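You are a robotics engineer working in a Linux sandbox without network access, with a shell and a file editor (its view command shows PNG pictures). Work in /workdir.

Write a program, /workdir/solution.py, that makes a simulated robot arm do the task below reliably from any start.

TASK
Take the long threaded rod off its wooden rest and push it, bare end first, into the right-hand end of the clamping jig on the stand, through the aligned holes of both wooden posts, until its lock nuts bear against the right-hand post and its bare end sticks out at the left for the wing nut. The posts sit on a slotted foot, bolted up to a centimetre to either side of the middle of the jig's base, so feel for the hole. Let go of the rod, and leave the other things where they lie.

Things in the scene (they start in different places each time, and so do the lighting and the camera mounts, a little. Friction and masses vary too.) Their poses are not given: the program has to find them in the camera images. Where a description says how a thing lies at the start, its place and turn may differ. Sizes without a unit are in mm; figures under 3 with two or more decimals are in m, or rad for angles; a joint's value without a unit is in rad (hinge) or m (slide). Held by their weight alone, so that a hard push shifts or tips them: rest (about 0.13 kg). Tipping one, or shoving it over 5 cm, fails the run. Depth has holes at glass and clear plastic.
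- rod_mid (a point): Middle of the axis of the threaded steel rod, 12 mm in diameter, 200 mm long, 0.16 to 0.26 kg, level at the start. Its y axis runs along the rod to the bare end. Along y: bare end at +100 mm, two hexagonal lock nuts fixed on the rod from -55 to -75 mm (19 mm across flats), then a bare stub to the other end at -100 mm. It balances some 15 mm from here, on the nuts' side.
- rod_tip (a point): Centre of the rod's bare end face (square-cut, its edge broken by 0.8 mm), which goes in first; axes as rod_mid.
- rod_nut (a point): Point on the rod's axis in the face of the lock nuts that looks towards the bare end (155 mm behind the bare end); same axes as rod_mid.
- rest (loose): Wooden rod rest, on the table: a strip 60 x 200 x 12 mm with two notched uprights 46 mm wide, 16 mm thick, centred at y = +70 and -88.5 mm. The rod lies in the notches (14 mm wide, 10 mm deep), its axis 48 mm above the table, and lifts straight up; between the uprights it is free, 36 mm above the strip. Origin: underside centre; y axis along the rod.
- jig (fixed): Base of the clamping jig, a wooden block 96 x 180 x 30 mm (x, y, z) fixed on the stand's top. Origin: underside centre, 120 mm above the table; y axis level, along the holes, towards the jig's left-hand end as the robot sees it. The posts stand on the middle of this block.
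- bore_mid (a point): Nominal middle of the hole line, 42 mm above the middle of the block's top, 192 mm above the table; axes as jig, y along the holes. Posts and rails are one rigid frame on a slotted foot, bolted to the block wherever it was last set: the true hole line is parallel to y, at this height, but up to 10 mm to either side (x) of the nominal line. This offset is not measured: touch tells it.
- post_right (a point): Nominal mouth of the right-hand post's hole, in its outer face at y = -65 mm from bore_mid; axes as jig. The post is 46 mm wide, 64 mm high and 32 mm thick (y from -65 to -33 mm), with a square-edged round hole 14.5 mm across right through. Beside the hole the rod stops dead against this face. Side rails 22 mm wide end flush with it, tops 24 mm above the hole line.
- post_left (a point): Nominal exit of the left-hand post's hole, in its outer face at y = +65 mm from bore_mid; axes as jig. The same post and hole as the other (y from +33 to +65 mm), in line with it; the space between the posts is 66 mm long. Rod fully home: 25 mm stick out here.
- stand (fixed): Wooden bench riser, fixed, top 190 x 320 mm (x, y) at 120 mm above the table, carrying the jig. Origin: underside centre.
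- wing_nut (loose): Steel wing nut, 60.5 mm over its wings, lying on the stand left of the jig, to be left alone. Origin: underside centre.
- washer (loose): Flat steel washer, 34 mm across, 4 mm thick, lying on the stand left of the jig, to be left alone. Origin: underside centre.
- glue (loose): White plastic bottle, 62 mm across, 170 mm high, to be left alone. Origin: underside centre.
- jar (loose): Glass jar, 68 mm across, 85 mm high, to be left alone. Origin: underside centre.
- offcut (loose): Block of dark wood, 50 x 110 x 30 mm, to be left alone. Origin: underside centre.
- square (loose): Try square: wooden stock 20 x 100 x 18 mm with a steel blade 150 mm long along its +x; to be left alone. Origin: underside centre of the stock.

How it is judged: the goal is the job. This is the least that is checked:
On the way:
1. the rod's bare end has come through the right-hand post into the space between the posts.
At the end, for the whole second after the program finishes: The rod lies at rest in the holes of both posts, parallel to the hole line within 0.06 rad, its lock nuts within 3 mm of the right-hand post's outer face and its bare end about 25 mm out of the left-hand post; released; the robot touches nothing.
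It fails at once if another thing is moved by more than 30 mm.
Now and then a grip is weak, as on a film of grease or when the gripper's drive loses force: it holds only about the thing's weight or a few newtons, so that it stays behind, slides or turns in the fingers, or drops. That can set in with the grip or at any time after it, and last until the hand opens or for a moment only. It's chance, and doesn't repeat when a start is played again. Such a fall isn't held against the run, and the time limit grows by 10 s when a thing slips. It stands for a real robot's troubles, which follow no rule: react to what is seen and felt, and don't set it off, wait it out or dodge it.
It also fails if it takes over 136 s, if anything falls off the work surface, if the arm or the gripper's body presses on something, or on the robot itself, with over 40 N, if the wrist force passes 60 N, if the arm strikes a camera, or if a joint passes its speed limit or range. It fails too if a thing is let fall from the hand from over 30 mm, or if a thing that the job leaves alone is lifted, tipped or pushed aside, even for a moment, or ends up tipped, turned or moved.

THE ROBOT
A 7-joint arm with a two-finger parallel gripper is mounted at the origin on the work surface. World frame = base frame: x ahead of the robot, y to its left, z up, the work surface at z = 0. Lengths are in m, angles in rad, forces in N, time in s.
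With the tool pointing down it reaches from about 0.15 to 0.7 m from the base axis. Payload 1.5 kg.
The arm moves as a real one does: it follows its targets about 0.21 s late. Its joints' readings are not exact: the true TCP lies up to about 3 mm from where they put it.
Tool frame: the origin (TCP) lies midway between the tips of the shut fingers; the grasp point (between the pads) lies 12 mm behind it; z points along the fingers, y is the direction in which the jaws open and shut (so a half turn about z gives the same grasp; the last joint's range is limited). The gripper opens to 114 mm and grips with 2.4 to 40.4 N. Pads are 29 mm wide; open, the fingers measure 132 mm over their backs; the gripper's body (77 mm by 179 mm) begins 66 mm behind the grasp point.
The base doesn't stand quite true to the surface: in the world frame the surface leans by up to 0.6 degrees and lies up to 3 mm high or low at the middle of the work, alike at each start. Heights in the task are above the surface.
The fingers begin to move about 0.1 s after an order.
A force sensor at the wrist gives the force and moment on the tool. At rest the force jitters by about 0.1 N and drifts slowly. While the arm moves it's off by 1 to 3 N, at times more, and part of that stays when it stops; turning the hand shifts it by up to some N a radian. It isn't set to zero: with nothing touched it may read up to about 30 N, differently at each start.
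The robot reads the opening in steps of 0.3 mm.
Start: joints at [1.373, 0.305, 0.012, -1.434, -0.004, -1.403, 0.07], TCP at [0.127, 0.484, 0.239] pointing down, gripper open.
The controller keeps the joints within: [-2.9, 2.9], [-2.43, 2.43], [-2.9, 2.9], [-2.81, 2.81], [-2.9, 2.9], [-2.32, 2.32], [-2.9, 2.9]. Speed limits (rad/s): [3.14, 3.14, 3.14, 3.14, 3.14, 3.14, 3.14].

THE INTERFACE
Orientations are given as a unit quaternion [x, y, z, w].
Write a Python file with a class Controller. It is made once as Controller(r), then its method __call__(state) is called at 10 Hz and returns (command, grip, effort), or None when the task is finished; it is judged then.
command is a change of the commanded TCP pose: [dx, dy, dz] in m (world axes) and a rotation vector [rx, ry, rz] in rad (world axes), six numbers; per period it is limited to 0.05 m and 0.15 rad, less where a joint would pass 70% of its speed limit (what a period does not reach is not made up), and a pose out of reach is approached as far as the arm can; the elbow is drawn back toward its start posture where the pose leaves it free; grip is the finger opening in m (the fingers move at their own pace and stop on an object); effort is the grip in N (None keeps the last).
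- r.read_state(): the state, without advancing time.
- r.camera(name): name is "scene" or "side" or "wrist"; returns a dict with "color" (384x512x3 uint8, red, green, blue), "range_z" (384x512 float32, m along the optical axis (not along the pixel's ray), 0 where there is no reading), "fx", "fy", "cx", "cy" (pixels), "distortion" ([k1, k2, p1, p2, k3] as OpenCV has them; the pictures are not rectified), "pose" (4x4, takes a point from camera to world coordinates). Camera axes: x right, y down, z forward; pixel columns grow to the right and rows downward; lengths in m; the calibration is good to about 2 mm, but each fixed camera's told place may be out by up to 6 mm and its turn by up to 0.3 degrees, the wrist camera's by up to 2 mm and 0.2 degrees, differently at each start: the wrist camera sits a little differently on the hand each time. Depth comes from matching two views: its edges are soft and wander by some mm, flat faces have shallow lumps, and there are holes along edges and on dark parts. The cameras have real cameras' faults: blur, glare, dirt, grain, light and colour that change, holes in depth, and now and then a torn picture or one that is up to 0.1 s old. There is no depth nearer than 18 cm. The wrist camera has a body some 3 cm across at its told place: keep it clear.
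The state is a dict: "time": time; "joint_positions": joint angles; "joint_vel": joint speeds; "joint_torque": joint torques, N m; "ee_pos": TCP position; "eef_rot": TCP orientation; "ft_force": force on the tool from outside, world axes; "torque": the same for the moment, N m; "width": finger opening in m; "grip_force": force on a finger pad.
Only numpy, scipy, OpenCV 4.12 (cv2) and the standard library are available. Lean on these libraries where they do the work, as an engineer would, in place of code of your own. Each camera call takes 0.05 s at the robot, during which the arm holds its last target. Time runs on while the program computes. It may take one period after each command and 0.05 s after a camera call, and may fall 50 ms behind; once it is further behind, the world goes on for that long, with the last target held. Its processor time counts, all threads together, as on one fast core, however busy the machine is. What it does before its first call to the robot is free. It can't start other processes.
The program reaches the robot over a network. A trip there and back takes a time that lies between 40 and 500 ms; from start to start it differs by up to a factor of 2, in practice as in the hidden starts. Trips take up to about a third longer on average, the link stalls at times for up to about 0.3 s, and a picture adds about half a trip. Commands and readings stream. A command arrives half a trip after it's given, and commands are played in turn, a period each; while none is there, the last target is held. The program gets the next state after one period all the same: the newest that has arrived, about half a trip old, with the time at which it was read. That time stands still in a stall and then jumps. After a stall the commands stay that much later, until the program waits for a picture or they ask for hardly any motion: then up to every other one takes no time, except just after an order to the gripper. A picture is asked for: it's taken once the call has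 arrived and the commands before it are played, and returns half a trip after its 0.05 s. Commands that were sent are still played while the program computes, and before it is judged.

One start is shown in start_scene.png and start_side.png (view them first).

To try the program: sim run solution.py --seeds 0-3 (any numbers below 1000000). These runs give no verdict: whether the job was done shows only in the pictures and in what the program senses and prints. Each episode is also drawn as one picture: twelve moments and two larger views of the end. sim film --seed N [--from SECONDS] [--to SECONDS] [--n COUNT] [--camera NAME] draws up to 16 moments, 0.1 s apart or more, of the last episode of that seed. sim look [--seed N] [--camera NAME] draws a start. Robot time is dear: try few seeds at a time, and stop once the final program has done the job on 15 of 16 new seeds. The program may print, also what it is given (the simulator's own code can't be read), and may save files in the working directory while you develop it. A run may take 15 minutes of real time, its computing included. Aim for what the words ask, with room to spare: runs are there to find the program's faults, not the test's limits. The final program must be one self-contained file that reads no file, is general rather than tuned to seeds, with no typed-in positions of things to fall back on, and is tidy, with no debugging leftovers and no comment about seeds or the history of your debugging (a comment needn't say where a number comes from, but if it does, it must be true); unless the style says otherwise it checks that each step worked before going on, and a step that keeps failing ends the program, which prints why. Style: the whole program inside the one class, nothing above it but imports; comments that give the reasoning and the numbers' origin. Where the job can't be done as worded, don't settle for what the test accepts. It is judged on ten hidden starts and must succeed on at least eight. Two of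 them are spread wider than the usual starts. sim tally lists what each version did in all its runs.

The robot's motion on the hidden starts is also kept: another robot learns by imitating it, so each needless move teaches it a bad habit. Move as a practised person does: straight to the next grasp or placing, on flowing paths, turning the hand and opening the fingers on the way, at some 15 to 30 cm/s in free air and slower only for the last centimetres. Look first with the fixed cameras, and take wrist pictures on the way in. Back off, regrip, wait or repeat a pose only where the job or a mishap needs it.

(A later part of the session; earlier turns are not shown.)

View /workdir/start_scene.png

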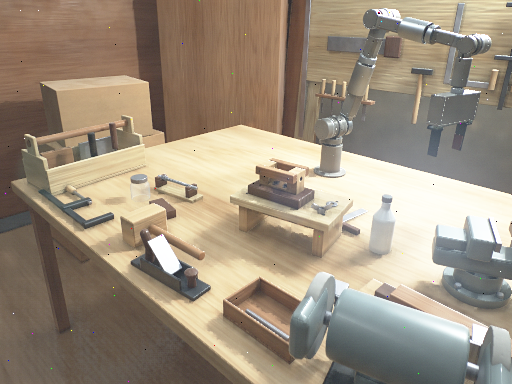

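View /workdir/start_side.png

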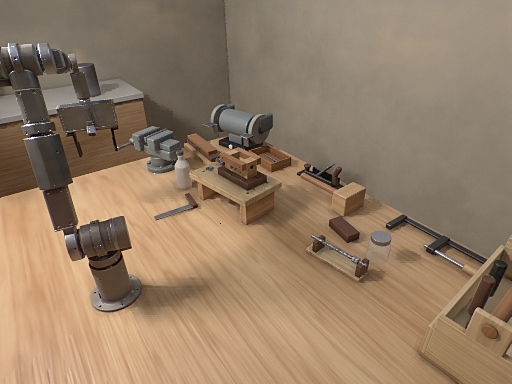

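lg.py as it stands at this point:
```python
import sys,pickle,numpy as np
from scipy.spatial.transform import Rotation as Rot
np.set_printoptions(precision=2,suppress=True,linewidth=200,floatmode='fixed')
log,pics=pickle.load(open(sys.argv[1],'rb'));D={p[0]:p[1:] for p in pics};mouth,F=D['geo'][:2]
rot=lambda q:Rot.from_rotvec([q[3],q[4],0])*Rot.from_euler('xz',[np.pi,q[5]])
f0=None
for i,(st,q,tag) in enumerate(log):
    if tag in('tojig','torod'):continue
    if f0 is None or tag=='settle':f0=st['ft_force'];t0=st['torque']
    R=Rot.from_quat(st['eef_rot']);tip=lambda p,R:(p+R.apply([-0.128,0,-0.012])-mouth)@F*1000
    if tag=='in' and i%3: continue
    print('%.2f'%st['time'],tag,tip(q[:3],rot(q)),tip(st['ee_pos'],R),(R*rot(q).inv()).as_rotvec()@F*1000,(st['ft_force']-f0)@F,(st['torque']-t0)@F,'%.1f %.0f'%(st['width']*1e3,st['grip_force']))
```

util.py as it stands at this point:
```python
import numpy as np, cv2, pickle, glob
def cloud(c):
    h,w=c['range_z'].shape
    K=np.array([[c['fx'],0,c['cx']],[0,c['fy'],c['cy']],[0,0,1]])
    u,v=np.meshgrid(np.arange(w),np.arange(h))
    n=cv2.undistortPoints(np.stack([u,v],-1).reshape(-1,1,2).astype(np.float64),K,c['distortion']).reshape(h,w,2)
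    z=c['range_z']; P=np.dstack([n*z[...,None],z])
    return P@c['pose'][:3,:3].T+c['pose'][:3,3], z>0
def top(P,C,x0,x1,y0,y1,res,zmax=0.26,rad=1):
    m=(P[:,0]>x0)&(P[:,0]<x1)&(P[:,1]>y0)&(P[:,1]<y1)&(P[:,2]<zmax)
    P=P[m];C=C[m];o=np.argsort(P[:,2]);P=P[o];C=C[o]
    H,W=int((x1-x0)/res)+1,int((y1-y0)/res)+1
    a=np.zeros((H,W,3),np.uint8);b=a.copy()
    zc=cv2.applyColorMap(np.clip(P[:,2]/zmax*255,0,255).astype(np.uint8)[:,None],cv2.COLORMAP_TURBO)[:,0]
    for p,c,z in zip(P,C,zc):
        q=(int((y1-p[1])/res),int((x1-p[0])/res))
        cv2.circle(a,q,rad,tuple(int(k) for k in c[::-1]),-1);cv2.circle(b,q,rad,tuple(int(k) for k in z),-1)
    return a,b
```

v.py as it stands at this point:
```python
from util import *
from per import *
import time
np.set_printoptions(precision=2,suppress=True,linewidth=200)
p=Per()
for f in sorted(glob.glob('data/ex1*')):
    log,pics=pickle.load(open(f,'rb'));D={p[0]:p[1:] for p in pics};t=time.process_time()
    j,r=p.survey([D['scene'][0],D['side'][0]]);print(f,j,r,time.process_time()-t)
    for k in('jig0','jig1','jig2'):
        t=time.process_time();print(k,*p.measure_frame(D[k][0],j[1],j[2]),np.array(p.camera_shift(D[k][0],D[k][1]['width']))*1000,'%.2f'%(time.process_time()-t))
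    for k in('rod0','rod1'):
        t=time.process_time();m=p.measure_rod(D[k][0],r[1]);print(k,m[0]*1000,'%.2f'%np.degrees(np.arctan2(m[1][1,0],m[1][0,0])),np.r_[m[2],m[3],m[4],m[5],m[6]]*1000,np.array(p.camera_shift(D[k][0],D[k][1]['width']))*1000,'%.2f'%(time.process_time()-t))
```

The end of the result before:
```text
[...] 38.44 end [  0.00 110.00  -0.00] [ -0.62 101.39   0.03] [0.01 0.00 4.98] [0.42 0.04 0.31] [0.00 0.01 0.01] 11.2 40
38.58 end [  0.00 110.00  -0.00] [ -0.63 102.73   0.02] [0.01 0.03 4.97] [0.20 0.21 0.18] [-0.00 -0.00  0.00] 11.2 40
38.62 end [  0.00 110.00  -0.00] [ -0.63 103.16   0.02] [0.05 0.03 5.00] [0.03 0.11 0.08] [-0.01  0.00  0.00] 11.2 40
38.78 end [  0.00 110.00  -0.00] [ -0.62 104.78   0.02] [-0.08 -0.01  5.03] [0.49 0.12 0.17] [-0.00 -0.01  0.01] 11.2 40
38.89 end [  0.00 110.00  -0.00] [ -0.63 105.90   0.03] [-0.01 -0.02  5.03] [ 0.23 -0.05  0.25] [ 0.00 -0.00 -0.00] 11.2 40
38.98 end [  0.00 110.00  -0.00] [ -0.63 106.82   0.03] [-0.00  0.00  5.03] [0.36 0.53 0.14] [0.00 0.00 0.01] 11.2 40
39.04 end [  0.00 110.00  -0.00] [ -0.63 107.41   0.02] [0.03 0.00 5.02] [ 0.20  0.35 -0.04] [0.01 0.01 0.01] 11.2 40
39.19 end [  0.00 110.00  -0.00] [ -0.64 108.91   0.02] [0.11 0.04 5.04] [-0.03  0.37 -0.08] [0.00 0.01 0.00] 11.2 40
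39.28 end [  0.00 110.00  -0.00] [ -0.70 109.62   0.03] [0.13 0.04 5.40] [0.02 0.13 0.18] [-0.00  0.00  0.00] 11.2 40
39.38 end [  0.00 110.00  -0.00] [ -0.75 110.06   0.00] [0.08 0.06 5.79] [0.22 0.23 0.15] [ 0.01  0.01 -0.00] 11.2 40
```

```bash
cd /workdir; python3 lg.py data/ex2_1388721.pkl | awk 'NR%6==0'; cat > v.py <<'E'
from util import *
from scipy.spatial.transform import Rotation as Rot
rows=[]
for f in sorted(glob.glob('data/ex2*')):
    log,pics=pickle.load(open(f,'rb'));D={p[0]:p[1:] for p in pics};mouth,F=D['geo'][:2]
    rows.append(np.hstack([D[k][0]['color'][...,::-1] for k in('held1','heldside','heldscene','in')]))
    r=[]
    for k in('heldside','heldscene'):
        P,ok=cloud(D[k][0]);L=(P[ok]-mouth)@F*1000
        for a,m in((2,abs(L[:,0])<15),(0,abs(L[:,2])<15)):
            I=np.zeros((384,512,3),np.uint8);cv2.line(I,(int(400-212*1.7),192),(380,192),(0,0,160),1)
            for p in L[m&(abs(L[:,1])<300)&(abs(L[:,a])<120)]:cv2.circle(I,(int(400+p[1]*1.7),int(192-p[a]*1.7)),1,(255,255,255),-1)
            r.append(I)
    rows.append(np.hstack(r))
cv2.imwrite('pics/a.png',np.vstack(rows))
E
python3 v.py
```

View /workdir/pics/a.png

```text
8.71 down [   3.44 -274.46  -87.22] [   6.03 -262.00  -30.20] [-2.07 -0.50 -9.05] [1.04 0.69 0.08] [ 0.06 -0.06  0.01] 111.5 0
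9.30 down [   1.66 -287.11 -144.26] [   5.00 -270.91  -70.68] [ -2.22   0.12 -11.82] [1.67 1.08 0.43] [ 0.06 -0.06 -0.00] 47.7 0
9.93 close [   1.66 -287.11 -144.26] [   2.04 -287.05 -139.44] [-0.63 -0.44 -6.08] [ 1.07  0.68 -0.21] [ 0.05 -0.07  0.01] 45.1 0
10.54 close [   1.66 -287.11 -144.26] [   1.44 -287.93 -144.30] [-0.10  2.53 -4.29] [0.83 0.33 6.41] [ 0.01  0.00 -0.00] 11.2 40
11.67 carry [   0.95 -238.83  -72.37] [   1.41 -287.95 -144.34] [ -0.10   3.52 -35.64] [0.82 0.43 8.19] [0.05 0.04 0.01] 11.2 40
12.32 carry [  -1.52 -142.53  -15.75] [   2.08 -248.45  -84.98] [ -0.21  -0.45 -76.88] [ 1.70 -0.24 -2.33] [ 0.01 -0.06  0.00] 11.2 40
12.88 carry [ -1.03 -42.23  -5.69] [  -0.23 -164.48  -22.23] [ -0.53   0.60 -77.98] [ 1.26  0.14 -1.62] [ 0.04 -0.05 -0.01] 11.2 40
15.12 settle [  0.00 -12.00  -0.00] [  0.57 -12.04   0.00] [-0.10 -0.03 -4.14] [0.00 0.00 0.00] [0.00 0.00 0.00] 11.2 40
15.75 settle [  0.00 -12.00  -0.00] [  0.68 -11.43   0.03] [ 0.10 -0.06 -3.12] [0.00 0.00 0.00] [0.00 0.00 0.00] 11.2 40
16.31 miss [  0.94 -10.59  -0.00] [  0.17 -11.84   0.12] [ 0.08  0.32 -4.26] [0.08 0.04 0.09] [-0.00  0.01  0.00] 11.2 40
16.93 miss [ 6.00 -3.00 -0.00] [  0.24 -10.86   0.23] [-0.02  0.41 -3.24] [ 0.26 -0.08  0.01] [-0.01  0.02 -0.00] 11.2 40
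17.51 miss [ 6.00 -3.00 -0.00] [ 5.82 -4.06  0.16] [ 0.09 -0.27 -4.38] [ 0.29 -0.05 -0.21] [ 0.02  0.00 -0.00] 11.2 40
18.11 miss [ 6.00 -2.00 -0.00] [ 6.58 -3.11 -0.01] [-0.12  0.02 -4.57] [0.26 0.14 0.08] [0.00 0.00 0.00] 11.2 40
18.74 miss [ 6.00 -1.00 -0.00] [ 6.70 -2.49  0.04] [-0.05  0.02 -4.42] [0.09 0.00 0.11] [-0.00  0.01 -0.00] 11.2 40
19.36 miss [ 6.00  0.00 -0.00] [ 6.78 -1.93  0.04] [-0.30 -0.38 -3.04] [ 0.16 -0.26 -0.04] [-0.04  0.01 -0.00] 11.2 40
19.95 miss [ 6.00  1.00 -0.00] [ 6.43 -1.90 -0.72] [-0.70  0.94 -5.52] [ 0.22 -0.91  0.25] [-0.14  0.00  0.00] 11.2 40
20.55 miss [ 6.00  2.00 -0.00] [ 6.38 -1.87 -0.51] [ -3.81   1.23 -10.74] [ 0.37 -2.12 -0.20] [-0.41 -0.01 -0.00] 11.2 40
21.11 miss [ 6.00  3.00 -0.00] [ 6.26 -1.80 -0.29] [-4.96 -0.27 -7.89] [ 0.30 -5.59 -0.37] [-1.10 -0.02 -0.04] 11.2 40
21.74 miss [ 6.00  4.00 -0.00] [ 6.16 -1.74 -0.29] [-6.79 -0.50 -7.33] [ 0.38 -6.95 -0.32] [-1.38 -0.06 -0.06] 11.2 40
22.32 miss [ 6.00  4.50 -0.00] [ 6.12 -1.72 -0.32] [-8.28 -0.61 -7.71] [ 0.65 -8.17 -0.24] [-1.58 -0.04 -0.06] 11.2 40
22.96 miss [ 6.00  4.50 -0.00] [ 6.12 -1.70 -0.33] [-9.56 -0.87 -8.41] [ 0.54 -8.58 -0.13] [-1.71 -0.05 -0.06] 11.2 40
23.49 back [ 5.74  4.09 -0.00] [ 6.10 -1.69 -0.33] [-9.71 -0.78 -8.51] [ 0.68 -8.71 -0.10] [-1.70 -0.06 -0.06] 11.2 40
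24.13 back [ 0.26 -4.59 -0.00] [ 6.10 -1.70 -0.34] [-9.75 -0.77 -8.75] [ 0.68 -8.49 -0.08] [-1.68 -0.06 -0.07] 11.2 40
24.73 back [ 0.00 -5.00 -0.00] [ 3.37 -1.76  0.25] [-1.11 -2.18 -4.21] [ 1.41 -4.50 -0.03] [-0.94 -0.17 -0.15] 11.2 40
25.33 in [ 0.00 -4.00 -0.00] [ 0.96 -1.78  0.31] [ 4.98 -0.23 -0.04] [ 0.66 -1.46  0.14] [-0.31 -0.04 -0.05] 11.2 40
27.12 in [ 0.00 14.00 -0.00] [-0.08  7.53  0.06] [ 0.15  2.06 -1.85] [ 0.07 -0.14  0.29] [0.01 0.03 0.01] 11.2 40
28.93 in [ 0.00 32.00 -0.00] [ 0.46 24.45  0.01] [ 0.24  0.24 -3.34] [-0.80 -0.16  0.23] [-0.03  0.19  0.10] 11.2 40
30.71 in [ 0.00 50.00 -0.00] [ 0.58 42.01  0.02] [ 0.02 -0.05 -4.39] [-0.88 -0.19  0.26] [-0.04  0.19  0.09] 11.2 40
32.55 in [ 0.00 68.00 -0.00] [ 0.61 60.43  0.03] [ 0.02 -0.13 -4.43] [-0.58 -0.16  0.15] [-0.03  0.14  0.05] 11.2 40
34.35 in [ 0.00 86.00 -0.00] [ 0.66 78.43  0.05] [ 0.02 -0.26 -4.46] [ 0.12 -0.45  0.07] [-0.02  0.04  0.01] 11.2 40
36.12 in [  0.00 104.00  -0.00] [ 0.53 96.24  0.02] [-0.10  0.04 -4.05] [ 0.13 -0.21  0.19] [0.00 0.01 0.01] 11.2 40
37.14 end [  0.00 110.00  -0.00] [  0.55 106.31   0.02] [-0.01 -0.01 -4.32] [ 0.27 -0.05  0.11] [-0.00  0.01 -0.00] 11.2 40
37.75 end [  0.00 110.00  -0.00] [  0.54 109.86   0.03] [-0.05 -0.03 -4.36] [ 0.26 -0.13  0.02] [-0.00  0.01  0.00] 11.2 40
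```

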